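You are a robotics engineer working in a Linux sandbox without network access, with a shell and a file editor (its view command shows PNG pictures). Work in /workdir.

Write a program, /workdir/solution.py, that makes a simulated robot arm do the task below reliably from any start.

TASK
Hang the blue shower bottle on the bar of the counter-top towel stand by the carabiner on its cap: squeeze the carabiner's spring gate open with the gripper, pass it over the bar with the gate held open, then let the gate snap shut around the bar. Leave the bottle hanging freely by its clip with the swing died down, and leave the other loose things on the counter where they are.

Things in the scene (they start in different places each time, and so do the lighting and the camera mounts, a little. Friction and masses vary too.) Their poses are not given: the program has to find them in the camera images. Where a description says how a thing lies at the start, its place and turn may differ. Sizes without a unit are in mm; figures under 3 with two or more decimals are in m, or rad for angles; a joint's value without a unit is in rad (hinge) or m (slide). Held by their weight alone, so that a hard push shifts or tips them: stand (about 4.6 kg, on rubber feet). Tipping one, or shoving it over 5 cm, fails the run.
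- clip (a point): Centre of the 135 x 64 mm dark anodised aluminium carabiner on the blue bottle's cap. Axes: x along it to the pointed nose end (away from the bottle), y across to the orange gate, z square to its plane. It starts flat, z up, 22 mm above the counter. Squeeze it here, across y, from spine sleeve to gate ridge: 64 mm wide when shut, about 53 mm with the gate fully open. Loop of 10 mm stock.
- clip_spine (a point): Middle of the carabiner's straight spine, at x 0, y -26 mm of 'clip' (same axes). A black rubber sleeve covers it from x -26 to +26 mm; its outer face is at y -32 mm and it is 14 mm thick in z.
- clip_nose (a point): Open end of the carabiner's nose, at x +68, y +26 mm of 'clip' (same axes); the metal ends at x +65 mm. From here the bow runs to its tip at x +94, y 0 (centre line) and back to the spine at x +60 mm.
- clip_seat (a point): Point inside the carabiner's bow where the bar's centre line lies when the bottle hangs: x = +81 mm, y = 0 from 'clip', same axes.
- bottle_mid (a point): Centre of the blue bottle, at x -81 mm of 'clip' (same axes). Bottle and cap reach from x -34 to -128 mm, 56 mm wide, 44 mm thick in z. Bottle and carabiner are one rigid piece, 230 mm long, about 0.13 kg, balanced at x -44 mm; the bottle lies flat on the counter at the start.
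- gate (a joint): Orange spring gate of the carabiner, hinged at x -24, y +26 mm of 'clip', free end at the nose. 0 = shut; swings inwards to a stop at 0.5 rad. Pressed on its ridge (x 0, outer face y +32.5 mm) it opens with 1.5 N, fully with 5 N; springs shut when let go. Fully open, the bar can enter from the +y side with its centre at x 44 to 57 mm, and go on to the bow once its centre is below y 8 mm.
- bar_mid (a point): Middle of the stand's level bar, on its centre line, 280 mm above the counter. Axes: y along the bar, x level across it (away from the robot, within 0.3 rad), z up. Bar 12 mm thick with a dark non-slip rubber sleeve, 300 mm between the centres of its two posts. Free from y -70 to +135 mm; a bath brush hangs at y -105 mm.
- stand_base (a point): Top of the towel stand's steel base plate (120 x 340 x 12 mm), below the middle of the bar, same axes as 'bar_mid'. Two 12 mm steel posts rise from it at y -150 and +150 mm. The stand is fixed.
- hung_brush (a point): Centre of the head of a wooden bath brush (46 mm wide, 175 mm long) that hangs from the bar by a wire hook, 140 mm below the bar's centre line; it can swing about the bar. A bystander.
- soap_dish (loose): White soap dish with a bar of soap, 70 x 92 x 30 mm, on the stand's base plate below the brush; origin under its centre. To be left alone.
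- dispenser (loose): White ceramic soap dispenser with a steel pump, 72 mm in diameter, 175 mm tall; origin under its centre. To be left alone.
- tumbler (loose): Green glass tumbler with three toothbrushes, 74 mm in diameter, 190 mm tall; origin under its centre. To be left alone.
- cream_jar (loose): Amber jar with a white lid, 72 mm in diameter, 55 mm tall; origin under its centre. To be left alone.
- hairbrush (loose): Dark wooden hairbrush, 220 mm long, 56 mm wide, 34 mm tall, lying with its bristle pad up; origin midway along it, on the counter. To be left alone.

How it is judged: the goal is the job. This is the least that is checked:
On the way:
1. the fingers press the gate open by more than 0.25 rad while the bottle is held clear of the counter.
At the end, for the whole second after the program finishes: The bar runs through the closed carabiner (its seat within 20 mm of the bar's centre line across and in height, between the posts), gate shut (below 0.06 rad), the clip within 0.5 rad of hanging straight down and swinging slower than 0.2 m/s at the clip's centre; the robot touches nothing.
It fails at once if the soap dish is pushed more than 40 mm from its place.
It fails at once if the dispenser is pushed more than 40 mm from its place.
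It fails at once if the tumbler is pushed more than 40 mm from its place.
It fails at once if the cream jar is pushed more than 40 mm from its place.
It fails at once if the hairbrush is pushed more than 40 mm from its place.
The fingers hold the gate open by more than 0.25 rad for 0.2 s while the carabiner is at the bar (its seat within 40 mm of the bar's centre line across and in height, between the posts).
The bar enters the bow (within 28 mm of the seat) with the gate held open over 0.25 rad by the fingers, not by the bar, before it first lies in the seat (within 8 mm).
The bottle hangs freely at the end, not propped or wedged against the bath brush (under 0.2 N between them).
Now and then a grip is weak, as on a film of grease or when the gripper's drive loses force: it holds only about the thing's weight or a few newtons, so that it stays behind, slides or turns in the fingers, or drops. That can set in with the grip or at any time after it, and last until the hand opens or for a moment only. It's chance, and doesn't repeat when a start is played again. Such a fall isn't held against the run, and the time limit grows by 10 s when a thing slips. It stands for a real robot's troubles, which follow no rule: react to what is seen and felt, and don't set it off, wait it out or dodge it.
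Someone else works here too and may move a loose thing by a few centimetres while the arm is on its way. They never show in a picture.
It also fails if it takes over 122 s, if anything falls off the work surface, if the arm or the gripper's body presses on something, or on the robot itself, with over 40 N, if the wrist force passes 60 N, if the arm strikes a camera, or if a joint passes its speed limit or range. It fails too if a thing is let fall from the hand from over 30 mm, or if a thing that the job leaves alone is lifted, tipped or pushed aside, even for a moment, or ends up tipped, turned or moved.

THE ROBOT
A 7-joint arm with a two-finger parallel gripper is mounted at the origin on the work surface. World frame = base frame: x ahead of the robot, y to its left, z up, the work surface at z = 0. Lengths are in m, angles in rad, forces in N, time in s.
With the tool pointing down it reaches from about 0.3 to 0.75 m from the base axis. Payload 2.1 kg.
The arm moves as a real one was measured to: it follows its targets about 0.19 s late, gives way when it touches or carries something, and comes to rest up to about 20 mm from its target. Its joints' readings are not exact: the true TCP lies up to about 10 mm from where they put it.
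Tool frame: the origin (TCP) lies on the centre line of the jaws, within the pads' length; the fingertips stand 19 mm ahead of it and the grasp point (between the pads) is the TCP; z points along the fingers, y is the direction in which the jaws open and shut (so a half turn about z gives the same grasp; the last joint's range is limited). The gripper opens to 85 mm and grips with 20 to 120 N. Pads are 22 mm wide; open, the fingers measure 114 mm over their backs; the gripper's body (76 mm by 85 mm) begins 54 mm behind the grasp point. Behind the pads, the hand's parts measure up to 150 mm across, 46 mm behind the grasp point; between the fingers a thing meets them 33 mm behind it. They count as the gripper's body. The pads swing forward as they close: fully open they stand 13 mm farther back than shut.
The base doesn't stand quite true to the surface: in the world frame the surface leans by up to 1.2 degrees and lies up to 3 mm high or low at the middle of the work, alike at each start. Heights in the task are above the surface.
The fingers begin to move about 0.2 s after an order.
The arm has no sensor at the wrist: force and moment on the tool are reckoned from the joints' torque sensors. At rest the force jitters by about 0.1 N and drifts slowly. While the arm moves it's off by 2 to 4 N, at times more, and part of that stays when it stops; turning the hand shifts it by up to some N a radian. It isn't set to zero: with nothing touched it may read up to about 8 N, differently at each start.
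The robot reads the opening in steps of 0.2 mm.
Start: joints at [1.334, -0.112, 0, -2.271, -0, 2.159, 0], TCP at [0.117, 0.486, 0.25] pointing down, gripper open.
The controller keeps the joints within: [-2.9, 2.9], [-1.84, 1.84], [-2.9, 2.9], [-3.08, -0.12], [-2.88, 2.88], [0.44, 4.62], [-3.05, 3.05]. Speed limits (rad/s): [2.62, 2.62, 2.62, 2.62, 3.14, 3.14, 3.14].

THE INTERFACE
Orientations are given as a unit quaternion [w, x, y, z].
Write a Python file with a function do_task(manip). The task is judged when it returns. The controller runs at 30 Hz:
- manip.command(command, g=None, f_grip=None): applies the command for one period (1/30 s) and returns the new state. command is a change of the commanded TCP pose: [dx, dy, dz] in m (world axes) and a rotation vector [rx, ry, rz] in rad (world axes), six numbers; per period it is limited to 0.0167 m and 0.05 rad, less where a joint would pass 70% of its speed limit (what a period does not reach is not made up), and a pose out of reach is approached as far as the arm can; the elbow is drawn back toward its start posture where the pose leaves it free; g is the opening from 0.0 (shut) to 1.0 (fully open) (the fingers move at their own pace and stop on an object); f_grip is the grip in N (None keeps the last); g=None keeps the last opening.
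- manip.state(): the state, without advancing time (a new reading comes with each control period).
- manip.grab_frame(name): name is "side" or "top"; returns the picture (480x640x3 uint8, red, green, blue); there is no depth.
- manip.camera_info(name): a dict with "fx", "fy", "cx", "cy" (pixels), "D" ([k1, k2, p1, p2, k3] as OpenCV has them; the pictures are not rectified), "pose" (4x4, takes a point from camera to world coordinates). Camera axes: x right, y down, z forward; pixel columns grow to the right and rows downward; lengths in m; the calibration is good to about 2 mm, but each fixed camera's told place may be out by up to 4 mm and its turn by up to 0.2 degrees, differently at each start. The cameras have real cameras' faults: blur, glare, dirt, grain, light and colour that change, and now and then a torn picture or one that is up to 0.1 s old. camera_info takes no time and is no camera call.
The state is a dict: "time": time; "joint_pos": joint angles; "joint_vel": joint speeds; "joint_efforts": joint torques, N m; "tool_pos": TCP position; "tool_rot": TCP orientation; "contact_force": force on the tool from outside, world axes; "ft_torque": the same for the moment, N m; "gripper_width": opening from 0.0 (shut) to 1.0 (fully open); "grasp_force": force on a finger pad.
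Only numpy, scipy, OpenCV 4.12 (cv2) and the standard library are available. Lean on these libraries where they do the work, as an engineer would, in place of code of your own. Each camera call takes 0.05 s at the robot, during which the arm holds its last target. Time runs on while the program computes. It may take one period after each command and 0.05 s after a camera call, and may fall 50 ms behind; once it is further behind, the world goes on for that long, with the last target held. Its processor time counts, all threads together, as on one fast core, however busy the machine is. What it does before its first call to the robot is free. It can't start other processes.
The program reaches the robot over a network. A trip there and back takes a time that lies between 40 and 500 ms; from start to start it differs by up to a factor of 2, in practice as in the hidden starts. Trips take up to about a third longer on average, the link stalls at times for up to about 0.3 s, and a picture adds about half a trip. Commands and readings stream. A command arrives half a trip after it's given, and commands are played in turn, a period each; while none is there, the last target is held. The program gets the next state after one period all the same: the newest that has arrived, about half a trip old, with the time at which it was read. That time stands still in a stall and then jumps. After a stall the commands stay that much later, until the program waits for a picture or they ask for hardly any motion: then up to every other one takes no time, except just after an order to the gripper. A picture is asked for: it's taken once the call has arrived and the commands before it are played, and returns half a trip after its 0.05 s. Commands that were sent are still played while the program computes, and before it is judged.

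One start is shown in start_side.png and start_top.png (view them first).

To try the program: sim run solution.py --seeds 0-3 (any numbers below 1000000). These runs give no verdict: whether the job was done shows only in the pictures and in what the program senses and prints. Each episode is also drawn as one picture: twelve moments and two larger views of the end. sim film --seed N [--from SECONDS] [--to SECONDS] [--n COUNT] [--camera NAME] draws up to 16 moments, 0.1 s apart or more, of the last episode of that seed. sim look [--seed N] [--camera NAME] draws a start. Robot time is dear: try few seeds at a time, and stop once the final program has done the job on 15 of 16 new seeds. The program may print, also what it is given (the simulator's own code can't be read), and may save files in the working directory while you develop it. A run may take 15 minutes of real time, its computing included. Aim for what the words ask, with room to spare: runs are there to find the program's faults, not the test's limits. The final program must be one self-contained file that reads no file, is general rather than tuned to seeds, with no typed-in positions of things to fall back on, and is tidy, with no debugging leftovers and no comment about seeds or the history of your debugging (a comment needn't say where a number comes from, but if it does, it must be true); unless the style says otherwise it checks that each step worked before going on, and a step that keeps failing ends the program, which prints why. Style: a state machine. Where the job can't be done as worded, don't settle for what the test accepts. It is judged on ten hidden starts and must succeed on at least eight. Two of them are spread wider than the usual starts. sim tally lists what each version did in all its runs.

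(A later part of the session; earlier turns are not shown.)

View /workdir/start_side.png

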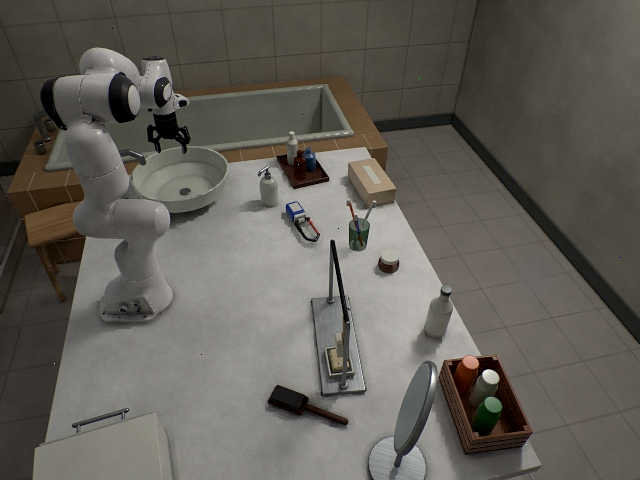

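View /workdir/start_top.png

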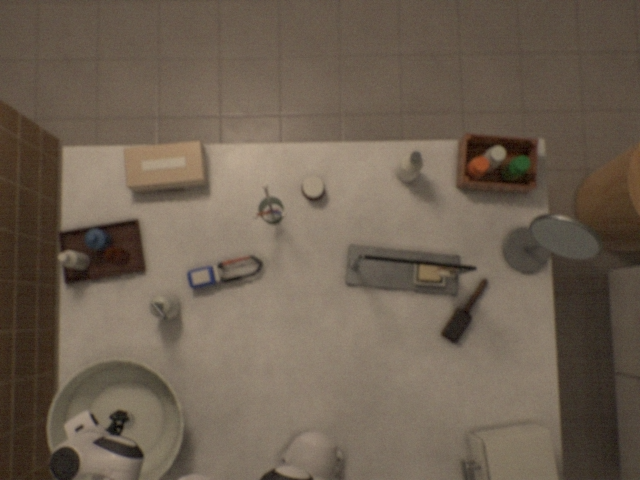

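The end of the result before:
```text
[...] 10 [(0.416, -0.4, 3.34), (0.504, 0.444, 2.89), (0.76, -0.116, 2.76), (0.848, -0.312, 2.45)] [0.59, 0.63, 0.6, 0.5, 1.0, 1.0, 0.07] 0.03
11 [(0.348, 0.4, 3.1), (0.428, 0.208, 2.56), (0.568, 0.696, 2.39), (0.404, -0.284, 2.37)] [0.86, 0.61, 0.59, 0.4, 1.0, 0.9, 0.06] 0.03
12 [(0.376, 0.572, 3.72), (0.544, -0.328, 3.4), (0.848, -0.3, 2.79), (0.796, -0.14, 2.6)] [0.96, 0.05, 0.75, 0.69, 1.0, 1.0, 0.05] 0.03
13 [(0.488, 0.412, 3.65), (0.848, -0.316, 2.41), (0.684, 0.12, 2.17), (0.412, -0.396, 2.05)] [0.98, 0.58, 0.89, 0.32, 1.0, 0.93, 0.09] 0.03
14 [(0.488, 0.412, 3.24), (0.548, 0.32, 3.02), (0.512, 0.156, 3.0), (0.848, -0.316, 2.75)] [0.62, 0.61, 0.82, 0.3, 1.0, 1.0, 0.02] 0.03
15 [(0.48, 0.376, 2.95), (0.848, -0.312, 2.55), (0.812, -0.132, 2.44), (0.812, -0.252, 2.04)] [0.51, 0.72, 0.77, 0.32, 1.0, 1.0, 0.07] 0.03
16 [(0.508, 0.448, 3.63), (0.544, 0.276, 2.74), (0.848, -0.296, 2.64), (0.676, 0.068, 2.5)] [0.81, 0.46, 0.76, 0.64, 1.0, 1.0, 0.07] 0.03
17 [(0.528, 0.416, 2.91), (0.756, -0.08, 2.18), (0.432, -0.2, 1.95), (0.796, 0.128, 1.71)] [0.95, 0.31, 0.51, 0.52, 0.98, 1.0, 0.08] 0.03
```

```bash
cd /workdir; cat > solution.py <<'E'
"""Hang the shower bottle on the towel bar by its carabiner.

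The hand squeezes the carabiner across spine and gate, which holds the gate open.  With the
carabiner about level it is lowered over the bar, turned about the bar until the bottle is
underneath, and let go.  Poses are found by fitting simple solid models to both pictures; the
hand is fitted too, so that errors of the cameras and of the joint readings cancel.

Lengths are in m, except in the solid models and the path of the bar, which are in mm.
"""
import itertools
from collections import Counter, deque
from dataclasses import dataclass

import cv2
import numpy as np
from scipy.ndimage import uniform_filter1d
from scipy.optimize import least_squares
from scipy.spatial.transform import Rotation, Slerp

RATE = 30


# ---------------------------------------------------------------- poses

def pose(rot=np.eye(3), pos=(0, 0, 0)):
    T = np.eye(4)
    T[:3, :3], T[:3, 3] = rot, pos
    return T


def turn(rotvec):
    return Rotation.from_rotvec(rotvec).as_matrix()


def motion(p):
    """Pose(s) from three shifts and a rotation vector."""
    p = np.asarray(p, float)
    T = np.tile(np.eye(4), (*p.shape[:-1], 1, 1))
    T[..., :3, :3], T[..., :3, 3] = turn(p[..., 3:]), p[..., :3]
    return T


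def nudged(T, change):
    """T shifted, and turned about its own origin, in world axes."""
    return pose(turn(change[3:]) @ T[:3, :3], T[:3, 3] + change[:3])


def raised(T, height):
    return pose(pos=(0, 0, height)) @ T


def pose_error(goal, now):
    spin = Rotation.from_matrix(goal[..., :3, :3] @ np.swapaxes(now[..., :3, :3], -1, -2))
    return np.concatenate([goal[..., :3, 3] - now[..., :3, 3], spin.as_rotvec()], -1)


def apply(T, points):
    return np.asarray(points) @ np.swapaxes(T[..., :3, :3], -1, -2) + T[..., None, :3, 3]


def grid(*axes):
    return np.stack(np.meshgrid(*axes, indexing="ij"), -1).reshape(-1, len(axes)).astype(float)


inv = np.linalg.inv
norm = np.linalg.norm
FACE_DOWN = pose(turn([np.pi, 0, 0]))
HALF_TURN = pose(turn([0, 0, np.pi]))

# The counter's plane in the robot's frame, calibrated from pictures of the stand and the bottle.
COUNTER = pose(turn([-.010, .016, 0]), (0, 0, .008))


# ---------------------------------------------------------------- solid models
# A part is (material, points, radius): the convex hull of the points, grown by the radius.

def box(x, y, z, radius=0):
    spans = [sorted({min(lo + radius, (lo + hi) / 2), max(hi - radius, (lo + hi) / 2)})
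             for lo, hi in (x, y, z)]
    return grid(*spans) / 1000, radius / 1000


def rod(a, b, radius):
    return np.array([a, b]) / 1000, radius / 1000


def drum(radius, z0, z1):
    angle, z = grid(np.arange(12) * np.pi / 6, [z0, z1]).T
    return np.c_[radius * np.cos(angle), radius * np.sin(angle), z] / 1000, 0.0


def placed(T, parts):
    return [(name, apply(T, points), radius) for name, points, radius in parts]


BAR_HEIGHT = .280
CLIP_HEIGHT = .022
STAND = [("rim", *box((-60, 60), (-170, 170), (2, 12))),
         ("plate", *box((-58, 58), (-168, 168), (12, 12))),
         ("far post", *rod((0, 150, 18), (0, 150, 276), 6)),
         ("bar", *rod((0, -140, 280), (0, 144, 280), 6)),
         ("near post", *rod((0, -150, 18), (0, -150, 276), 6))]
DISH = [("dish", *box((-42, 42), (-142, -38), (12, 44)))]
BRUSH = [("brush", *box((-22, 14), (-128, -82), (95, 180))),
         ("brush", *box((-8, 12), (-118, -92), (180, 270)))]


def bottle_parts(gate=0.0, label=True):
    """The bottle and its carabiner in the clip's frame, with the gate at the given angle."""
    hinge, along = np.array([-24, 26, 0]), np.array([np.cos(gate), -np.sin(gate), 0])
    bow = [(26, -26, 0), (60, -26, 0), (80, -17, 0), (94, 0, 0), (68, 26, 0)]
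    parts = [("loop", *rod(a, b, 5)) for a, b in zip(bow, bow[1:])]
    parts += [("loop", *box((-30, 26), (-32, -20), (-7, 7), 2)),
              ("loop", *rod((-30, 26, 0), hinge, 6)),
              ("gate", *rod(hinge + 10 * along, hinge + 40 * along, 4)),
              ("gate", *rod(hinge + 40 * along, hinge + 84 * along, 4)),
              ("cap", *box((-51, -34), (-25.5, 25.5), (-21, 21), 8)),
              ("body", *box((-129, -47.5), (-28, 28), (-22, 22), 13))]
    return parts + [("label", *box((-115, -64), (-19, 19), (22, 22)))] * label


def hand_parts(width):
    """The gripper as the cameras see it, in the tool's frame."""
    half = width * 500
    lean = np.arcsin((half - 5.7) / 57.5)
    knuckle = -82.7 + 57.5 * np.cos(lean)
    crank = .58 - lean
    elbow = (30.6 + 31.7 * np.cos(crank), -88.7 + 31.7 * np.sin(crank))

    def link(corners, side, breadth, radius):
        points = [(x, side * y, z) for y, z in corners for x in (radius - breadth, breadth - radius)]
        return "hand", np.array(points) / 1000, radius / 1000

    parts = [("wrist", *drum(44, -200, -156)), ("hand", *drum(38, -156, -108)),
             ("hand", *box((-24, 24), (-40, 40), (-112, -70), 8))]
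    for side in (-1, 1):
        parts += [link([(13, -83), (half + 7.5, knuckle)], side, 19, 6),
                  link([(30.6, -88.7), elbow], side, 12, 6),
                  link([elbow, (half + 25.5, knuckle - 6.5)], side, 14, 6),
                  link([(half + 25.5, knuckle - 6.5), (half + 7.5, knuckle), (half + 8, knuckle + 14)],
                       side, 13, 5),
                  link([(half + 2, knuckle + 9), (half + 2, knuckle + 42.5), (half + 7, knuckle + 42.5),
                        (half + 12, knuckle + 9)], side, 11, 2)]
    return parts


WRIST_CAP = [("wrist", *drum(46, -341, -300)), ("lid", *drum(32, -342, -342))]


# ---------------------------------------------------------------- arm model

HOME = np.array([1.334, -0.112, 0, -2.271, 0, 2.159, 0])
JOINT_LOW = np.array([-2.9, -1.84, -2.9, -3.08, -2.88, 0.44, -3.05])
JOINT_HIGH = np.array([2.9, 1.84, 2.9, -0.12, 2.88, 4.62, 3.05])
DRAWN_HOME = np.array([0, 1, 1, 1, 1, 1, 0])
LINK_OFFSETS = [pose(turn([quarters * np.pi / 2, 0, 0]), (a, 0, 0)) @ pose(pos=(0, 0, d))
                for a, d, quarters in [(0, .333, 0), (0, 0, -1), (0, .316, 1), (.0825, 0, 1),
                                       (-.0825, .384, -1), (0, 0, 1), (.088, 0, 1)]]
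TOOL = 7
TOOL_OFFSET = pose(pos=(0, 0, .2614))

# Rounded boxes around the links, by index of the link's frame.
ARM_SOLIDS = [(2, *box((-60, 60), (-60, 60), (-200, 0), 60)),
              (3, *box((-58, 58), (-58, 58), (-110, 115), 58)),
              (3, *box((-142, -22), (0, 180), (-60, 60), 60)),
              (4, *box((-55, 55), (-55, 75), (-280, -150), 55)),
              (4, *box((-38, 38), (45, 125), (-190, 0), 38)),
              (4, *box((-55, 55), (0, 130), (-55, 55), 55)),
              (5, *box((-52, 110), (-52, 52), (-48, 56), 48)),
              (5, *box((42, 134), (-55, 85), (-46, 46), 40)),
              (6, *box((-45, 45), (-45, 45), (45, 110), 30)),
              (6, *box((5, 80), (5, 80), (55, 110), 22))]


def hand_solids(width):
    half = width * 500
    return [(TOOL, *box((-38, 38), (-42.5, 42.5), (-160, -54), 15)),
            (TOOL, *box((-20, 20), (-half - 36, half + 36), (-90, -24), 8)),
            (TOOL, *box((-13, 13), (-half - 15, half + 15), (-30, 17), 3))]


def link_frames(q):
    """Frames of the seven links and of the tool, for a batch of joint vectors."""
    q = np.atleast_2d(q)
    spin = np.tile(np.eye(4), (*q.shape, 1, 1))
    spin[..., 0, 0] = spin[..., 1, 1] = np.cos(q)
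    spin[..., 1, 0], spin[..., 0, 1] = np.sin(q), -np.sin(q)
    frames, T = [], np.eye(4)
    for i, offset in enumerate(LINK_OFFSETS):
        T = T @ offset @ spin[:, i]
        frames.append(T)
    return np.stack(frames + [T @ TOOL_OFFSET], 1)


def jacobian(frames):
    axes = frames[:, :TOOL, :3, 2]
    levers = frames[:, TOOL:, :3, 3] - frames[:, :TOOL, :3, 3]
    return np.concatenate([np.cross(axes, levers), axes], 2).transpose(0, 2, 1)


def solve_joints(goals, rounds=22):
    """The postures in which the controller comes to rest at the tool poses, and which are reached."""
    goals = np.asarray(goals)
    q = np.tile([0, .1, 0, -2.1, 0, 2.1, 0], (len(goals), 1))
    wrist = goals[:, :3, 3] - .26 * goals[:, :3, 2]
    q[:, 0] = np.arctan2(wrist[:, 1], wrist[:, 0])
    q[:, 4] = 1.5 * (goals[:, 1, 2] * np.cos(q[:, 0]) - goals[:, 0, 2] * np.sin(q[:, 0]))
    spin = link_frames(q)[:, TOOL, :3, :3].transpose(0, 2, 1) @ goals[:, :3, :3]
    q[:, 6] = np.arctan2(spin[:, 1, 0] - spin[:, 0, 1], spin[:, 0, 0] + spin[:, 1, 1])
    for i in range(rounds):
        frames = link_frames(q)
        J, error = jacobian(frames), pose_error(goals, frames[:, TOOL])
        Jt = J.transpose(0, 2, 1)
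        pull = ((HOME - q) * DRAWN_HOME * (.5 if i < rounds - 4 else 0))[..., None]
        step = (pull + Jt @ np.linalg.solve(J @ Jt + 1e-5 * np.eye(6), error[..., None] - J @ pull))[..., 0]
        q += step / np.maximum(1, np.abs(step).max(1, keepdims=True) / .4)
    q[:, 6] = (q[:, 6] + np.pi) % (2 * np.pi) - np.pi
    return q, norm(error, axis=1) < .003


# ---------------------------------------------------------------- pictures

class Camera:
    """A fixed camera, as a pinhole for its undistorted pictures."""

    BLUR = {"side": .7, "top": 1.4}

    def __init__(self, name, info):
        self.name, self.blur = name, self.BLUR[name]
        self.K = np.array([[info["fx"], 0, info["cx"]], [0, info["fy"], info["cy"]], [0, 0, 1]])
        self.maps = cv2.initUndistortRectifyMap(self.K, np.asarray(info["D"]), None, self.K,
                                                (640, 480), cv2.CV_32FC1)
        self.pose = np.array(info["pose"], float)
        self.backdrop = None

    @property
    def eye(self):
        return self.pose[:3, 3]

    def project(self, points):
        local = (np.asarray(points) - self.eye) @ self.pose[:3, :3]
        return local[..., :2] / local[..., 2:] * self.K.diagonal()[:2] + self.K[:2, 2]

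    def scale(self, point):
        return self.K[0, 0] / ((point - self.eye) @ self.pose[:3, 2])

    def window(self, parts, margin=12):
        uv = self.project(np.vstack([points for _, points, _ in parts]))
        lo = np.clip(uv.min(0) - margin, 0, (620, 460)).astype(int)
        return (*lo, *np.clip(uv.max(0) + margin, lo + 20, (640, 480)).astype(int))

    def cover(self, points, radius, window):
        """The share of each pixel of the window that one part covers."""
        u0, v0, u1, v1 = window
        cover = np.zeros((v1 - v0, u1 - u0), np.float32)
        hull = cv2.convexHull(np.float32(self.project(points) - (u0, v0)))[:, 0]
        r = np.float32(radius * self.scale(points.mean(0)))
        lo = np.maximum(hull.min(0) - r - 1, 0).astype(int)
        hi = np.minimum(hull.max(0) + r + 3, cover.shape[::-1]).astype(int)
        if (hi <= lo).any():
            return cover
        eu, ev = (np.roll(hull, -1, 0) - hull).T[:, :, None, None]
        du = np.arange(lo[0], hi[0], dtype=np.float32)[None, None, :] - hull[:, 0, None, None]
        dv = np.arange(lo[1], hi[1], dtype=np.float32)[None, :, None] - hull[:, 1, None, None]
        along = np.clip((du * eu + dv * ev) / (eu ** 2 + ev ** 2 + 1e-9), 0, 1)
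        distance = np.sqrt(((du - along * eu) ** 2 + (dv - along * ev) ** 2).min(0))
        if len(hull) > 2:
            distance[(eu * dv - ev * du > 0).all(0)] *= -1
        cover[lo[1]:hi[1], lo[0]:hi[0]] = np.clip(.5 + r - distance, 0, 1)
        return cover

    def paint(self, parts, window):
        """The share of each pixel that each material takes; later parts hide earlier ones."""
        layers, free = {}, 1.0
        for name, points, radius in reversed(parts):
            cover = self.cover(points, radius, window) * free
            layers[name] = layers.get(name, 0) + cover
            free = free - cover
        return {name: cv2.GaussianBlur(layers[name], (0, 0), self.blur) for name in sorted(layers)}

    def mask(self, parts, window=(0, 0, 640, 480), grow=0):
        u0, v0, u1, v1 = window
        mask = np.zeros((v1 - v0, u1 - u0), np.uint8)
        for _, points, radius in parts:
            hull = cv2.convexHull(np.int32(np.round(self.project(points) - (u0, v0))))
            cv2.fillConvexPoly(mask, hull, 1)
            cv2.polylines(mask, [hull], True, 1, int(2 * (radius * self.scale(points.mean(0)) + grow)) + 1)
        return mask > 0

    def depth_sorted(self, parts):
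        """Far parts first; the label is drawn right after the body, and only when it faces the camera."""
        ordered = sorted((part for part in parts if part[0] != "label"),
                         key=lambda part: -norm(part[1].mean(0) - self.eye))
        for label in (part for part in parts if part[0] == "label"):
            i = [part[0] for part in ordered].index("body")
            centre = label[1].mean(0)
            if (centre - ordered[i][1].mean(0)) @ (self.eye - centre) > 0:
                ordered.insert(i + 1, label)
        return ordered


BLUE, ORANGE, LIGHT = range(3)


class View:
    """One picture, white-balanced on the counter and split into blue, orange and lightness."""

    def __init__(self, camera, frame):
        self.camera = camera
        rgb = cv2.remap(frame, *camera.maps, cv2.INTER_CUBIC).astype(np.float32)
        u, v = camera.project(grid(np.linspace(.25, .75, 25), np.linspace(-.5, .5, 40), [0])).astype(int).T
        r, g, b = cv2.split(rgb / np.median(rgb[v.clip(0, 479), u.clip(0, 639)], axis=0).clip(1))
        self.image = cv2.merge([(b - (r + g) / 2) / (b + .2), (r - g) / (r + .2),
                                np.log((r + g + b) / 3 + .5)])

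    def on_plane(self, image, frame, xs, ys):
        """The image resampled on the x-y plane of the frame; columns follow xs, rows ys."""
        corners = self.camera.project(apply(frame, grid(xs[[0, -1]], ys[[0, -1]], [0])))
        H = cv2.getPerspectiveTransform(np.float32(corners), np.float32(grid([0, len(xs) - 1], [0, len(ys) - 1])))
        return cv2.warpPerspective(image, H, (len(xs), len(ys)), borderMode=cv2.BORDER_REPLICATE)


def detail(image, sigma=4):
    return image - cv2.GaussianBlur(image, (0, 0), sigma)


def peaks(score, spacing, count):
    cells = np.argwhere(score == cv2.dilate(score, np.ones((spacing, spacing))))
    return sorted(cells, key=lambda cell: -score[tuple(cell)])[:count]


class Match:
    """Compares a model with one picture.  Each material's colour is fitted, so the light is free."""

    def __init__(self, view, parts, hidden=(), gains=(25, 20, 6), backdrop=False):
        self.camera, self.gains = view.camera, np.float32(gains)
        self.window = u0, v0, u1, v1 = self.camera.window(parts)
        self.used = self.camera.mask(parts, self.window, 6) & ~self.camera.mask(hidden, self.window, 1)
        self.image = view.image[v0:v1, u0:u1]
        self.behind = self.camera.backdrop[v0:v1, u0:u1] if backdrop else np.zeros_like(self.image)
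        self.total = (self.sampled(self.image) ** 2).sum() + 1e-6
        self.explained = 0.0

    def sampled(self, image):
        return detail(image)[self.used] * self.gains

    def residual(self, parts):
        layers = list(self.camera.paint(parts, self.window).values())
        seen = self.sampled(self.image - self.behind * (1 - sum(layers))[..., None])
        A = np.stack([detail(layer)[self.used] for layer in layers], 1).astype(float)
        error = seen - A @ np.linalg.solve(A.T @ A + .05 * np.eye(len(layers)), A.T @ seen)
        self.explained = 1 - (error ** 2).sum() / self.total
        return error[:, self.gains > 0].ravel()


def fit(residual, spread, rounds=8):
    """Robust least squares, with a zero-mean prior of the given spread on each parameter."""
    spread = np.asarray(spread, float)

    def cost(z):
        r = residual(z * spread)
        return np.r_[r / (1 + (r / 2) ** 2) ** .25, 3 * z]

    def slope(z):
        here = cost(z)
        return np.stack([(cost(z + step) - here) / .02 for step in .02 * np.eye(len(z))], 1)

    best = least_squares(cost, np.zeros(len(spread)), slope, max_nfev=rounds, ftol=2e-3).x * spread
    residual(best)
    return best


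def bottle_scores(views, poses, hidden=(), gate=0.0):
    """How well each clip pose explains the blue body, orange gate and dark loop, per view."""
    def line(a, b, n):
        return np.linspace(a, b, n) / 1000

    rim = np.vstack([line((-121, y, z), (-56, y, z), 5) for y in (-23, 23) for z in (-8, 16)]
                    + [line((x, -12, 14), (x, 12, 14), 2) for x in (-122, -55)])
    orange = (np.outer(np.linspace(15, 80, 6), [np.cos(gate), -np.sin(gate), 0]) + (-24, 26, 0)) / 1000
    dark = np.vstack([line((-20, -26, 0), (60, -26, 0), 5), line((80, -17, 0), (94, 0, 0), 2),
                      line((82, 12, 0), (70, 24, 0), 2)])
    scores = []
    for view in views:
        image = detail(cv2.GaussianBlur(view.image, (0, 0), .8), 6).clip(-.3, .3)
        image[view.camera.mask(hidden)] = 0
        score = 0
        for points, channel, weight in ((rim, BLUE, 2), (orange, ORANGE, 1), (dark, LIGHT, -.7)):
            uv = np.float32(view.camera.project(apply(poses, points)))
            score = score + weight * cv2.remap(image[..., channel], uv, None, cv2.INTER_LINEAR).mean(1)
        scores.append(score)
    return np.array(scores)


# ---------------------------------------------------------------- finding things

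def spot_stand(top):
    """The stand's pose from the top picture, in which the bar is the one long dark line."""
    xs, ys = np.arange(.15, .85, .003), np.arange(-.75, .75, .003)
    light = cv2.GaussianBlur(top.image[..., LIGHT], (0, 0), .8)
    best, stand = .03, None
    for yaw in np.arange(-.6, .6, .015):
        frame = COUNTER @ pose(turn([0, 0, yaw]))
        flat = top.on_plane(light, frame @ pose(pos=(0, 0, BAR_HEIGHT)), xs, ys)
        ridge = (np.minimum(np.roll(flat, 4, 1), np.roll(flat, -4, 1)) - flat).clip(0, .15)
        _, score, _, (i, j) = cv2.minMaxLoc(cv2.blur(ridge, (1, 97)))
        if score > best:
            best, stand = score, frame @ pose(pos=(xs[i], ys[j], 0))
    if stand is None:
        return None
    slid = [stand @ pose(pos=(0, dy, 0)) for dy in np.arange(-.04, .041, .004)]
    match = Match(top, placed(slid[0], STAND) + placed(slid[-1], STAND), gains=(0, 0, 12))
    return min(slid, key=lambda T: norm(match.residual(placed(T, STAND))))


def pivot(camera, angles):
    """The motion of the world that looks to the camera as if it had panned and tilted."""
    return camera.pose @ pose(turn([*angles, 0])) @ inv(camera.pose)


def fit_stand(views, stand):
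    """Refines the stand's pose, and trims the side camera's aim to agree with the top one there."""
    side = views[0].camera
    matches = [Match(view, placed(stand, STAND), placed(stand, DISH + BRUSH), (0, 0, 12)) for view in views]

    def model(p):
        return stand @ motion([p[0], p[1], 0, p[2], p[3], p[4]])

    def residual(p):
        return np.r_[matches[0].residual(placed(pivot(side, p[5:]) @ model(p), STAND)),
                     matches[1].residual(placed(model(p), STAND))]

    p = fit(residual, [.01, .01, .002, .002, .03, .0006, .001], 10)
    side.pose = inv(pivot(side, p[5:])) @ side.pose
    return model(p), matches[1].explained


def spot_bottle(top, hidden):
    """The likeliest pose of the bottle lying anywhere on the counter, on either face."""
    xs, ys = np.arange(.1, .9, .004), np.arange(-.7, .7, .004)
    blue = cv2.GaussianBlur(top.on_plane(top.image[..., BLUE], raised(COUNTER, .03), xs, ys), (0, 0), 6)
    steps = np.arange(-3, 4) * .004
    about_body = motion(grid(steps, steps, [CLIP_HEIGHT], [0], [0], np.arange(0, 2 * np.pi, .07)))
    about_body = about_body @ pose(pos=(.089, 0, 0))
    poses = np.concatenate([COUNTER @ pose(pos=(xs[i], ys[j], 0)) @ about_body for j, i in peaks(blue, 15, 3)])
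    poses = np.concatenate([poses, poses @ FACE_DOWN])
    scores = bottle_scores([top], poses, hidden)[0]
    return poses[scores.argmax()], scores.max()


def spot_bottle_near(views, clip, hidden):
    """The likeliest pose of the bottle within a few centimetres of where it lay."""
    for reach, swing in ((.054, .54), (.008, .08)):
        steps = np.linspace(-reach, reach, 25 if reach > .01 else 9)
        poses = clip @ motion(grid(steps, steps, [0], [0], [0], np.linspace(-swing, swing, 13)))
        scores = bottle_scores(views, poses, hidden).sum(0)
        clip = poses[scores.argmax()]
    return clip, scores.max()


def fit_bottle(views, clip, hidden, spread=(.01, .01, .0005, .002, .002, .1), gate=0.0):
    matches = [Match(view, placed(clip, bottle_parts(gate)), hidden) for view in views]

    def residual(p):
        parts = placed(clip @ motion(p), bottle_parts(gate))
        return np.concatenate([m.residual(m.camera.depth_sorted(parts)) for m in matches])

    return clip @ motion(fit(residual, spread)), max(m.explained for m in matches)


def align_side_camera(side, clip, hidden):
    """Trims the side camera's aim so that it sees the bottle where the top camera does."""
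    camera = side.camera
    steps = np.arange(-.012, .0121, .001)
    moves = np.array([pivot(camera, angles) for angles in grid(steps, steps)])
    camera.pose = inv(moves[bottle_scores([side], moves @ clip, hidden)[0].argmax()]) @ camera.pose
    parts = camera.depth_sorted(placed(clip, bottle_parts()))
    match = Match(side, parts, hidden)
    angles = fit(lambda p: match.residual(placed(pivot(camera, p), parts)), [.005, .005])
    camera.pose = inv(pivot(camera, angles)) @ camera.pose
    return match.explained


def fit_hand(views, tool, width, hidden):
    """How far the empty, downward hand is seen from where its joints put it."""
    parts = placed(tool, hand_parts(width))
    models = [views[0].camera.depth_sorted(parts), placed(tool, WRIST_CAP)]
    matches = [Match(views[0], models[0], hidden, (0, 0, 8), backdrop=True),
               Match(views[1], models[1][1:], gains=(0, 0, 8))]

    def residual(shift):
        return np.concatenate([m.residual(placed(pose(pos=shift), model)) for m, model in zip(matches, models)])

    return fit(residual, [.01] * 3, 12), matches[0].explained


def fit_held(views, tool, width, grip, hidden):
    """Fits the hand with the bottle in it: the hand's shift, the grip, and how well they are seen.

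    The grip is the clip's pose in the tool's frame.  Between the pads the clip can only slide
    in its x-z plane and turn about its y axis.
    """
    gate = np.interp(width, [.053, .064], [.5, 0])
    hand = hand_parts(width)
    slips = motion(grid(np.arange(-.08, .021, .004), [0], np.arange(-.024, .025, .004), [0],
                        np.arange(-1.2, 1.21, .05), [0]))
    slips[:, :3, 3] = (slips[:, :3, :3] @ slips[:, :3, 3:])[..., 0]
    scores = bottle_scores(views, tool @ grip @ slips, hidden, gate).sum(0)
    unmoved = norm(pose_error(slips, np.eye(4)) * [1, 1, 1, .1, .1, .1], axis=1) < .009
    if scores.max() > 1.25 * scores[unmoved].max():
        grip = grip @ slips[scores.argmax()]

    def model(p):
        return placed(pose(pos=p[:3]) @ tool, hand + placed(grip @ motion(p[3:]), bottle_parts(gate)))

    matches = [Match(view, model(np.zeros(9)), hidden, backdrop=True) for view in views]

    def residual(p):
        parts = model(p)
        return np.concatenate([m.residual(m.camera.depth_sorted(parts)) for m in matches])

    p = fit(residual, [.008, .008, .008, .008, .001, .008, .02, .1, .02], 10)
    grip = grip @ motion(p[3:])
    return p[:3], grip, bottle_scores(views, (pose(pos=p[:3]) @ tool @ grip)[None], hidden, gate).sum()


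def find_uprights(views, hidden):
    """Places on the counter that look like the dispenser or the tumbler, the two tall loose things."""
    side, top = views
    xs, ys = np.arange(.2, .85, .004), np.arange(-.6, .7, .004)

    def at(view, image, *offset):
        return view.on_plane(np.ascontiguousarray(image), COUNTER @ pose(pos=offset), xs, ys)

    def soft(image, sigma):
        return cv2.GaussianBlur(image, (0, 0), sigma)

    def outline(view, *curves):
        """For each curve, how well the picture's edges follow it."""
        gu, gv = (cv2.Sobel(soft(view.image[..., LIGHT], .8), -1, *d) / 8 for d in ((1, 0), (0, 1)))
        field = cv2.merge([gu ** 2 - gv ** 2, 2 * gu * gv]) / (gu ** 2 + gv ** 2 + .006 ** 2)[..., None]
        field[view.camera.mask(hidden, grow=2)] = 0
        for curve in curves:
            du, dv = np.diff(view.camera.project(curve + (xs.mean(), ys.mean(), 0)), axis=0).T
            yield np.mean([at(view, field, *point) @ np.float32([np.cos(angle), np.sin(angle)])
                           for point, angle in zip((curve[1:] + curve[:-1]) / 2, 2 * np.arctan2(du, -dv))], 0)

    def arc(start, end, count, z):
        angles = np.linspace(start, end, count)
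        return np.c_[.034 * np.cos(angles), .034 * np.sin(angles), np.full(count, z)]

    flanks = [np.linspace((x, 0, .015), (x, 0, .1), 7) for x in (-.035, .035)]
    round_thing = (sum(outline(side, *flanks, arc(-2.9, -.25, 7, .004)))
                   + 2 * sum(outline(top, arc(0, 2 * np.pi, 17, .03))))
    light = [view.image[..., LIGHT] for view in views]
    pump = (at(top, -detail(light[1], 5), 0, 0, .145) / .06).clip(-1, 1)
    neck = ((at(side, light[0], 0, -.03, .1) - at(side, soft(light[0], 1), 0, 0, .14)) / .2).clip(-1, 1)
    tint = sum(at(view, soft(np.abs(view.image[..., :2]).sum(2), 3), 0, 0, .07) for view in views)
    busy = at(side, soft(np.abs(detail(soft(light[0], .8), 2)), 2), 0, -.03, .05)
    dark = at(top, soft(light[1], 25) - soft(light[1], 4), 0, 0, .07).clip(0)
    dispenser = soft(round_thing + (pump + neck) / 2 - 3 * tint - 15 * busy - 5 * dark, .8)
    green = -sum(at(view, soft(view.image[..., ORANGE], 3), 0, 0, .04) for view in views).clip(-.15, 0)
    tumbler = soft(round_thing + 20 * green, .8)
    cells = [cell for cell in peaks(dispenser, 21, 3) if dispenser[tuple(cell)] > dispenser.max() - .4]
    return apply(COUNTER, [(xs[i], ys[j], 0) for j, i in cells + peaks(tumbler, 21, 1)])


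# ---------------------------------------------------------------- planning

OPEN, SQUEEZED = .085, .053
GRIP_POINT = .003

# Where the bar's centre crosses the clip's plane (x, y), step by step.
STAGE, ENTRY, MOUTH, THROAT, BOW, SEAT = (115, 62), (44, 52), (45, 15), (57, 5), (66, -1), (78, 0)
NOSE_UP = np.array([[0, 1, 0], [0, 0, 1], [1, 0, 0.]])


def nominal_grip(tilt, turned, face_down, width=SQUEEZED):
    """The clip's pose in the tool's frame; a positive tilt leans the hand over the bottle."""
    tool = pose(turn([0, -tilt, 0])) @ FACE_DOWN @ (HALF_TURN if turned else np.eye(4))
    pads = pose(pos=(GRIP_POINT, min(0, width / 2 - .032), 0))
    return inv(pads @ (FACE_DOWN if face_down else np.eye(4)) @ tool)


@dataclass
class Hanging:
    """One way to hang the clip: the place along the bar and the clip's attitude at release.

    Swing is the turn about the bar away from hanging straight.  Twist is the turn about the
    clip's length; it takes the hand past the post on the robot's side.
    """
    place: float
    twist: float
    swing: float
    face_down: bool

    THREADING_SWING = 1.4

    def clip(self, stand, bar, lowered=0.0):
        """The clip's pose with the bar at `bar`, from threading (lowered 0) to release (1)."""
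        threading_twist = self.twist if self.face_down else max(self.twist, .5)
        swing = self.THREADING_SWING + lowered * (self.swing - self.THREADING_SWING)
        twist = threading_twist + lowered * (self.twist - threading_twist)
        rot = turn([0, swing, 0]) @ turn([0, 0, twist]) @ NOSE_UP
        if self.face_down:
            rot = rot @ FACE_DOWN[:3, :3]
        return stand @ pose(rot, (0, self.place, BAR_HEIGHT) - rot @ [*bar, 0] / 1000)

    def key_poses(self, stand):
        return [self.clip(stand, *step) for step in
                ((STAGE, 0), (ENTRY, 0), (MOUTH, 0), (BOW, .4), (BOW, .7), (SEAT, 1))]


def backed_off(tool, distance=.07):
    return tool @ pose(pos=(0, 0, -distance))


class Obstacles:
    """The surroundings as spheres.  Room is the clearance as a share of what is wanted there."""

    def __init__(self, stand, uprights):
        def chain(T, a, b, count, radius, wanted):
            return np.c_[apply(T, np.linspace(a, b, count)), np.tile([radius, wanted], (count, 1))]

        rows = [chain(stand, (0, -.15, BAR_HEIGHT), (0, .15, BAR_HEIGHT), 21, .007, .018),
                chain(stand, (0, -.105, .115), (0, -.105, .26), 5, .025, .025),
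                chain(stand, (0, -.11, .01), (0, -.07, .01), 2, .04, .015)]
        rows += [chain(stand, (0, y, .04), (0, y, .265), 13, .007, .022) for y in (-.15, .15)]
        for foot in uprights:
            rows += [chain(pose(pos=foot), (0, 0, .04), (0, 0, .145), 4, .042, .045)]
        self.spheres = np.float32(np.vstack(rows))
        self.column = np.float32(chain(np.eye(4), (0, 0, .05), (0, 0, .4), 6, .085, .03))

    @staticmethod
    def gap(frames, points, radius, spheres):
        local = np.float32(spheres[:, :3] - frames[:, None, :3, 3]) @ np.float32(frames[:, :3, :3])
        outside = local - local.clip(np.float32(points.min(0)), np.float32(points.max(0)))
        distance = np.sqrt(np.einsum("nmi,nmi->nm", outside, outside))
        return ((distance - radius - spheres[:, 3]) / spheres[:, 4]).min(1)

    def room(self, q, width, grip=None):
        """The least room of arm, hand and held bottle in each posture, joint ranges included."""
        frames = link_frames(q)
        rooms = [np.minimum(q - JOINT_LOW, JOINT_HIGH - q).min(1) / .15 - .3]
        for link, points, radius in ARM_SOLIDS + hand_solids(width):
            spheres = np.vstack([self.spheres, self.column]) if link > 4 else self.spheres
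            rooms.append(self.gap(frames[:, link], points, radius + .005 * (link < TOOL), spheres))
            if link < TOOL:
                rooms.append((apply(frames[:, link], points)[..., 2].min(1) - radius - .11) / .04)
        if grip is not None:
            body = box((-129, -34), (-28, 28), (-22, 22), 10)
            rooms.append(self.gap(frames[:, TOOL] @ grip, *body, self.spheres))
        return np.min(rooms, 0)

    def room_at(self, tools, width, grip=None):
        q, reached = solve_joints(tools)
        return np.where(reached, self.room(q, width, grip), -5), q


def plan_hanging(stand, obstacles, grip, face_down):
    """The best way to hang the clip with this grip, its room, and its merit."""
    options = [Hanging(*p, face_down) for p in
               itertools.product((-.02, .01, .04, .07), (.2, .35, .5, .65, .8), (.15, .3, .45))]
    tools = np.array([option.key_poses(stand) for option in options]) @ inv(grip)
    held, q = obstacles.room_at(tools.reshape(-1, 4, 4), SQUEEZED, grip)
    q = q.reshape(len(options), -1, 7)
    room = np.min([held.reshape(len(options), -1).min(1), obstacles.room(q[:, -1], OPEN),
                   obstacles.room_at(backed_off(tools[:, -1]), OPEN)[0]], 0)
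    room[np.abs(np.diff(q[..., 6])).max(1) > 2] = -5
    merit = [min(r, 1) + .05 * min(r, 1.5) - .5 * o.swing - .2 * o.twist - .5 * abs(o.place - .02)
             for r, o in zip(room, options)]
    best = int(np.argmax(merit))
    return options[best], room[best], merit[best], q[best, 0]


def plan_grasp(clip, stand, obstacles):
    """The lean and the half turn of the hand that leave most room at the grasp and at the bar."""
    face_down = clip[2, 2] < 0
    plans = []
    for tilt in (.35, .45, .2, 0, -.2) if face_down else (0, .2, -.2, .4, -.4):
        for turned in (False, True):
            tool = clip @ inv(nominal_grip(tilt, turned, face_down, OPEN))
            rooms, q = obstacles.room_at([raised(tool, h) for h in (0, .06, .12)], OPEN)
            if plans and rooms.min() < max(plans)[0]:
                continue
            _, room, merit, q_stage = plan_hanging(stand, obstacles, nominal_grip(tilt, turned, face_down), face_down)
            wrist_travel = abs(q[0, 6]) + abs(q[0, 6] - q_stage[6])
            merit += min(rooms.min(), room, 1) - min(room, 1) - .02 * wrist_travel - .15 * abs(tilt)
            plans.append((merit, min(rooms.min(), room), tilt, turned))
        if max(plans)[0] > .6:
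            break
    return max(plans)[1:]


def plan_transit(start, goal, obstacles, width, grips=(None,)):
    """Tool poses from start to goal: up, across in joint space, and down; as low as is clear."""
    best_room, best = -np.inf, None
    for height in (.3, .36, .42, .48):
        ends = [start] + [raised(T, max(0, height - T[2, 3])) for T in (start, goal)] + [goal]
        legs = [nudged(a, s * pose_error(b, a)) for a, b in (ends[:2], ends[2:]) for s in np.linspace(0, 1, 6)]
        q, reached = solve_joints(legs)
        q[:, 6] = np.r_[np.unwrap(q[:6, 6]), np.unwrap(q[:5:-1, 6])[::-1]]
        across = np.linspace(q[5], q[6], 30)
        checked = np.vstack([q[2:5], across, q[7:10]])
        room = min(obstacles.room(checked, width, grip).min() for grip in grips) - 3 * (not reached.all())
        if room > best_room + .05:
            best_room, best = room, legs[:5] + list(link_frames(across)[:, TOOL]) + legs[7:]
        if room > 1.2:
            break
    return best
E
cat > dev.py <<'E'
import pickle,time,numpy as np,cv2
from solution import *
cv2.setNumThreads(1)
np.set_printoptions(precision=3,suppress=True,linewidth=220,legacy="1.25")
def tp(s): return pose(Rotation.from_quat(s["tool_rot"],scalar_first=True).as_matrix(),s["tool_pos"])
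def overlay(c,frame,parts,k=3,size=170,centre=None,draw=True):
    rgb=cv2.remap(frame,*c.maps,cv2.INTER_CUBIC).astype(np.float32); rgb=rgb/np.median(rgb[200:350,200:400],(0,1))
    uv=c.project(np.vstack([p for _,p,_ in parts]) if centre is None else [centre]); m=((uv.min(0)+uv.max(0))/2).astype(int)
    u0,v0=np.clip(m-size//2,0,(640-size,480-size))
    im=(rgb[v0:v0+size,u0:u0+size,::-1].clip(0)**.8*190).clip(0,255).astype(np.uint8)
    im=cv2.resize(im,None,fx=k,fy=k,interpolation=cv2.INTER_CUBIC)
    for n,p,r in parts*draw:
        uv=(c.project(p)-(u0,v0)+.5)*k-.5; rr=r*c.scale(p.mean(0))*k
        a=np.linspace(0,6.28,16); pts=(uv[:,None]+rr*np.c_[np.cos(a),np.sin(a)]).reshape(-1,2)
        cv2.polylines(im,[cv2.convexHull(np.int32(pts*16))],True,(0,255,0) if n not in("hand","wrist") else (0,255,255),1,cv2.LINE_AA,4)
    return im
def sheet(ims,n,name="pics/z.png"):
    ims=list(ims)+[np.zeros_like(ims[0])]*(-len(ims)%n)
    cv2.imwrite(name,np.vstack([np.hstack(ims[i:i+n]) for i in range(0,len(ims),n)]))
E
cat > t_survey.py <<'E'
from dev import *
import sys
out=[];res={}
for i in range(18):
    D=pickle.load(open(f"data/{i}.pkl","rb")); o=[]
    for k in (0,1):
        V=[View(Camera(c,D[c+"_info"]),D[c][k]) for c in("side","top")]; P0=V[0].camera.pose.copy()
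        t=time.process_time()
        S=spot_stand(V[1]); hid=placed(S,STAND[2:]+BRUSH)
        B,sc=spot_bottle(V[1],hid); B,ex=fit_bottle(V[1:],B,hid); ex2=align_side_camera(V[0],B,hid); P1=V[0].camera.pose.copy()
        S,ex3=fit_stand(V,S); U=find_uprights(V,placed(S,STAND[2:]+BRUSH)+placed(B,bottle_parts()))
        print(i,f"{sc:.2f} {ex:.2f} {ex2:.2f} {ex3:.2f}",S[:3,3],S[:2,2],pose_error(P1,P0)[3:]*1e3,pose_error(V[0].camera.pose,P1)[3:]*1e3,U[:,:2].ravel(),round(time.process_time()-t,2))
    res[i]=(S,B,U)
    out+=[overlay(v.camera,D[v.camera.name][1],placed(S,STAND),2,160) for v in V]
sheet(out,6); pickle.dump(res,open("logs/scenes.pkl","wb"))
E
export OMP_NUM_THREADS=1 OPENBLAS_NUM_THREADS=1; python3 t_survey.py
```

```text
0 0.54 0.90 0.89 0.78 [ 0.402 -0.195  0.004] [0.019 0.01 ] [5.454 1.273 2.753] [ 1.038 -0.668 -0.436] [0.496 0.468 0.792 0.108] 0.9
0 0.54 0.89 0.88 0.78 [ 0.402 -0.195  0.004] [0.019 0.01 ] [5.462 1.271 2.753] [ 1.014 -0.664 -0.438] [0.496 0.468 0.788 0.108] 0.88
1 0.60 0.92 0.87 0.74 [ 0.598  0.132 -0.003] [0.019 0.009] [ 1.872 -2.604 -2.265] [0.166 0.1   0.152] [0.492 0.488 0.76  0.068] 0.59
1 0.60 0.92 0.87 0.73 [ 0.598  0.132 -0.003] [0.019 0.009] [ 1.861 -2.619 -2.283] [0.141 0.14  0.188] [0.492 0.488 0.76  0.068] 0.57
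2 0.56 0.87 0.81 0.76 [ 0.566  0.2   -0.003] [0.014 0.009] [-1.413 -0.969 -1.355] [ 0.4   -0.219 -0.109] [0.516 0.428 0.664 0.636] 0.56
2 0.56 0.88 0.81 0.76 [ 0.566  0.2   -0.003] [0.014 0.009] [-1.389 -0.971 -1.35 ] [ 0.406 -0.226 -0.114] [0.516 0.428 0.664 0.636] 0.57
3 0.49 0.81 0.64 0.76 [ 0.556 -0.155  0.001] [0.013 0.011] [1.501 0.286 0.715] [ 0.641 -0.355 -0.194] [0.536 0.424 0.66  0.632] 0.66
3 0.49 0.81 0.63 0.76 [ 0.556 -0.155  0.001] [0.013 0.011] [1.471 0.268 0.688] [ 0.735 -0.329 -0.141] [0.536 0.428 0.66  0.632] 0.68
4 0.46 0.82 0.65 0.78 [ 0.592  0.238 -0.004] [0.017 0.01 ] [ 0.514 -0.324 -0.227] [-0.194 -0.201 -0.253] [0.524 0.476 0.76  0.092] 0.53
4 0.46 0.82 0.66 0.78 [ 0.592  0.237 -0.004] [0.017 0.01 ] [ 0.506 -0.379 -0.286] [-0.193 -0.168 -0.219] [0.524 0.472 0.76  0.092] 0.54
5 0.58 0.93 0.78 0.70 [ 0.513  0.267 -0.003] [0.017 0.009] [-0.776  0.019 -0.193] [ 0.625 -0.348 -0.197] [ 0.472  0.52   0.848 -0.32   0.66   0.64 ] 0.56
5 0.58 0.93 0.78 0.71 [ 0.513  0.267 -0.003] [0.017 0.009] [-0.766  0.026 -0.183] [ 0.612 -0.381 -0.236] [ 0.472  0.5    0.848 -0.316  0.66   0.636] 0.55
6 0.41 0.88 0.81 0.76 [ 0.463 -0.169  0.002] [0.016 0.011] [-2.344  1.806  1.337] [ 0.732 -0.292 -0.128] [0.528 0.46  0.744 0.136] 0.62
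6 0.42 0.88 0.81 0.76 [ 0.463 -0.169  0.002] [0.016 0.011] [-2.281  1.784  1.329] [ 0.717 -0.273 -0.111] [0.524 0.46  0.744 0.136] 0.63
7 0.54 0.89 0.82 0.75 [ 0.457 -0.074  0.001] [0.017 0.011] [-1.537 -1.199 -1.65 ] [ 0.888 -0.259 -0.043] [0.464 0.472 0.404 0.524 0.76  0.164 0.656 0.632] 0.58
7 0.54 0.89 0.83 0.75 [ 0.457 -0.074  0.001] [0.017 0.011] [-1.518 -1.192 -1.638] [ 0.871 -0.262 -0.049] [0.464 0.472 0.404 0.524 0.76  0.16  0.656 0.632] 0.6
8 0.50 0.83 0.87 0.85 [ 0.453  0.348 -0.003] [0.015 0.009] [ 3.451 -1.357 -0.574] [0.082 0.46  0.504] [0.592 0.376 0.78  0.14 ] 0.58
8 0.50 0.82 0.87 0.85 [ 0.453  0.348 -0.003] [0.015 0.009] [ 3.452 -1.34  -0.557] [0.092 0.439 0.484] [0.592 0.376 0.78  0.136] 0.55
9 0.53 0.83 0.83 0.82 [ 0.463 -0.047  0.001] [0.014 0.009] [-1.645 -4.788 -5.384] [ 0.856 -0.105  0.116] [0.532 0.472 0.668 0.64 ] 0.59
9 0.52 0.85 0.83 0.83 [ 0.463 -0.047  0.001] [0.014 0.009] [-1.533 -4.783 -5.356] [ 0.911 -0.108  0.127] [0.532 0.472 0.664 0.64 ] 0.58
10 0.55 0.94 0.86 0.75 [ 0.537  0.14  -0.002] [0.018 0.01 ] [-2.803 -0.461 -1.159] [ 0.443 -0.126 -0.019] [0.508 0.428 0.656 0.632] 0.55
10 0.55 0.94 0.86 0.75 [ 0.537  0.14  -0.002] [0.018 0.01 ] [-2.809 -0.433 -1.133] [ 0.456 -0.122 -0.012] [ 0.508  0.428  0.848 -0.312  0.656  0.632] 0.54
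11 0.50 0.93 0.82 0.81 [ 0.47   0.29  -0.002] [0.018 0.01 ] [-1.527  2.934  2.726] [ 0.444 -0.712 -0.645] [0.344 0.396 0.64  0.632] 0.5
11 0.28 0.46 0.81 0.81 [ 0.471  0.291 -0.002] [0.015 0.01 ] [-6.298  9.598  8.628] [-0.148 -0.067 -0.099] [0.328 0.404 0.644 0.628] 0.44
12 0.54 0.91 0.84 0.75 [ 0.559  0.283 -0.004] [0.013 0.01 ] [ 0.389 -3.03  -3.043] [-0.262 -1.021 -1.137] [0.376 0.572 0.792 0.068] 0.55
12 0.53 0.91 0.83 0.75 [ 0.559  0.283 -0.004] [0.014 0.01 ] [ 0.384 -3.028 -3.043] [-0.209 -1.043 -1.145] [0.376 0.572 0.792 0.068] 0.54
13 0.55 0.91 0.76 0.64 [ 0.456 -0.258  0.003] [0.016 0.008] [-0.429 -3.254 -3.559] [ 0.555 -0.164 -0.018] [0.492 0.412 0.664 0.636] 0.69
13 0.55 0.90 0.75 0.63 [ 0.456 -0.258  0.003] [0.016 0.008] [-0.289 -3.337 -3.612] [ 0.473 -0.111  0.015] [0.492 0.412 0.664 0.636] 0.7
14 0.47 0.91 0.86 0.83 [ 0.616 -0.137 -0.   ] [0.016 0.011] [2.31  0.153 0.79 ] [ 1.134 -0.251  0.042] [0.488 0.416 0.652 0.636] 0.56
14 0.48 0.91 0.86 0.83 [ 0.616 -0.137 -0.   ] [0.016 0.011] [2.293 0.156 0.788] [ 1.181 -0.255  0.051] [0.488 0.412 0.652 0.636] 0.58
15 0.57 0.90 0.82 0.85 [ 0.522  0.155 -0.002] [0.018 0.01 ] [ 2.474 -0.159  0.514] [ 0.166 -0.104 -0.064] [ 0.48   0.38   0.848 -0.312  0.604 -0.552  0.648  0.632] 0.52
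15 0.57 0.90 0.83 0.85 [ 0.522  0.155 -0.002] [0.018 0.01 ] [ 2.473 -0.165  0.508] [ 0.164 -0.095 -0.054] [ 0.48   0.376  0.848 -0.312  0.604 -0.552  0.648  0.628] 0.52
16 0.59 0.88 0.88 0.74 [ 0.635 -0.141 -0.001] [0.015 0.012] [-0.192 -0.002 -0.046] [0.389 0.395 0.504] [0.504 0.452 0.752 0.088] 0.57
16 0.59 0.88 0.89 0.73 [ 0.635 -0.141 -0.001] [0.014 0.012] [-0.142 -0.069 -0.105] [0.385 0.453 0.565] [0.504 0.452 0.752 0.092] 0.56
17 0.57 0.92 0.77 0.79 [ 0.529  0.134 -0.002] [0.016 0.01 ] [3.46  1.713 2.748] [ 0.35 -0.46 -0.4 ] [ 0.848 -0.308  0.656  0.636] 0.53
17 0.57 0.92 0.75 0.79 [ 0.529  0.134 -0.002] [0.016 0.01 ] [3.457 1.774 2.812] [ 0.43  -0.533 -0.457] [ 0.848 -0.308  0.52   0.436  0.656  0.636] 0.54
```

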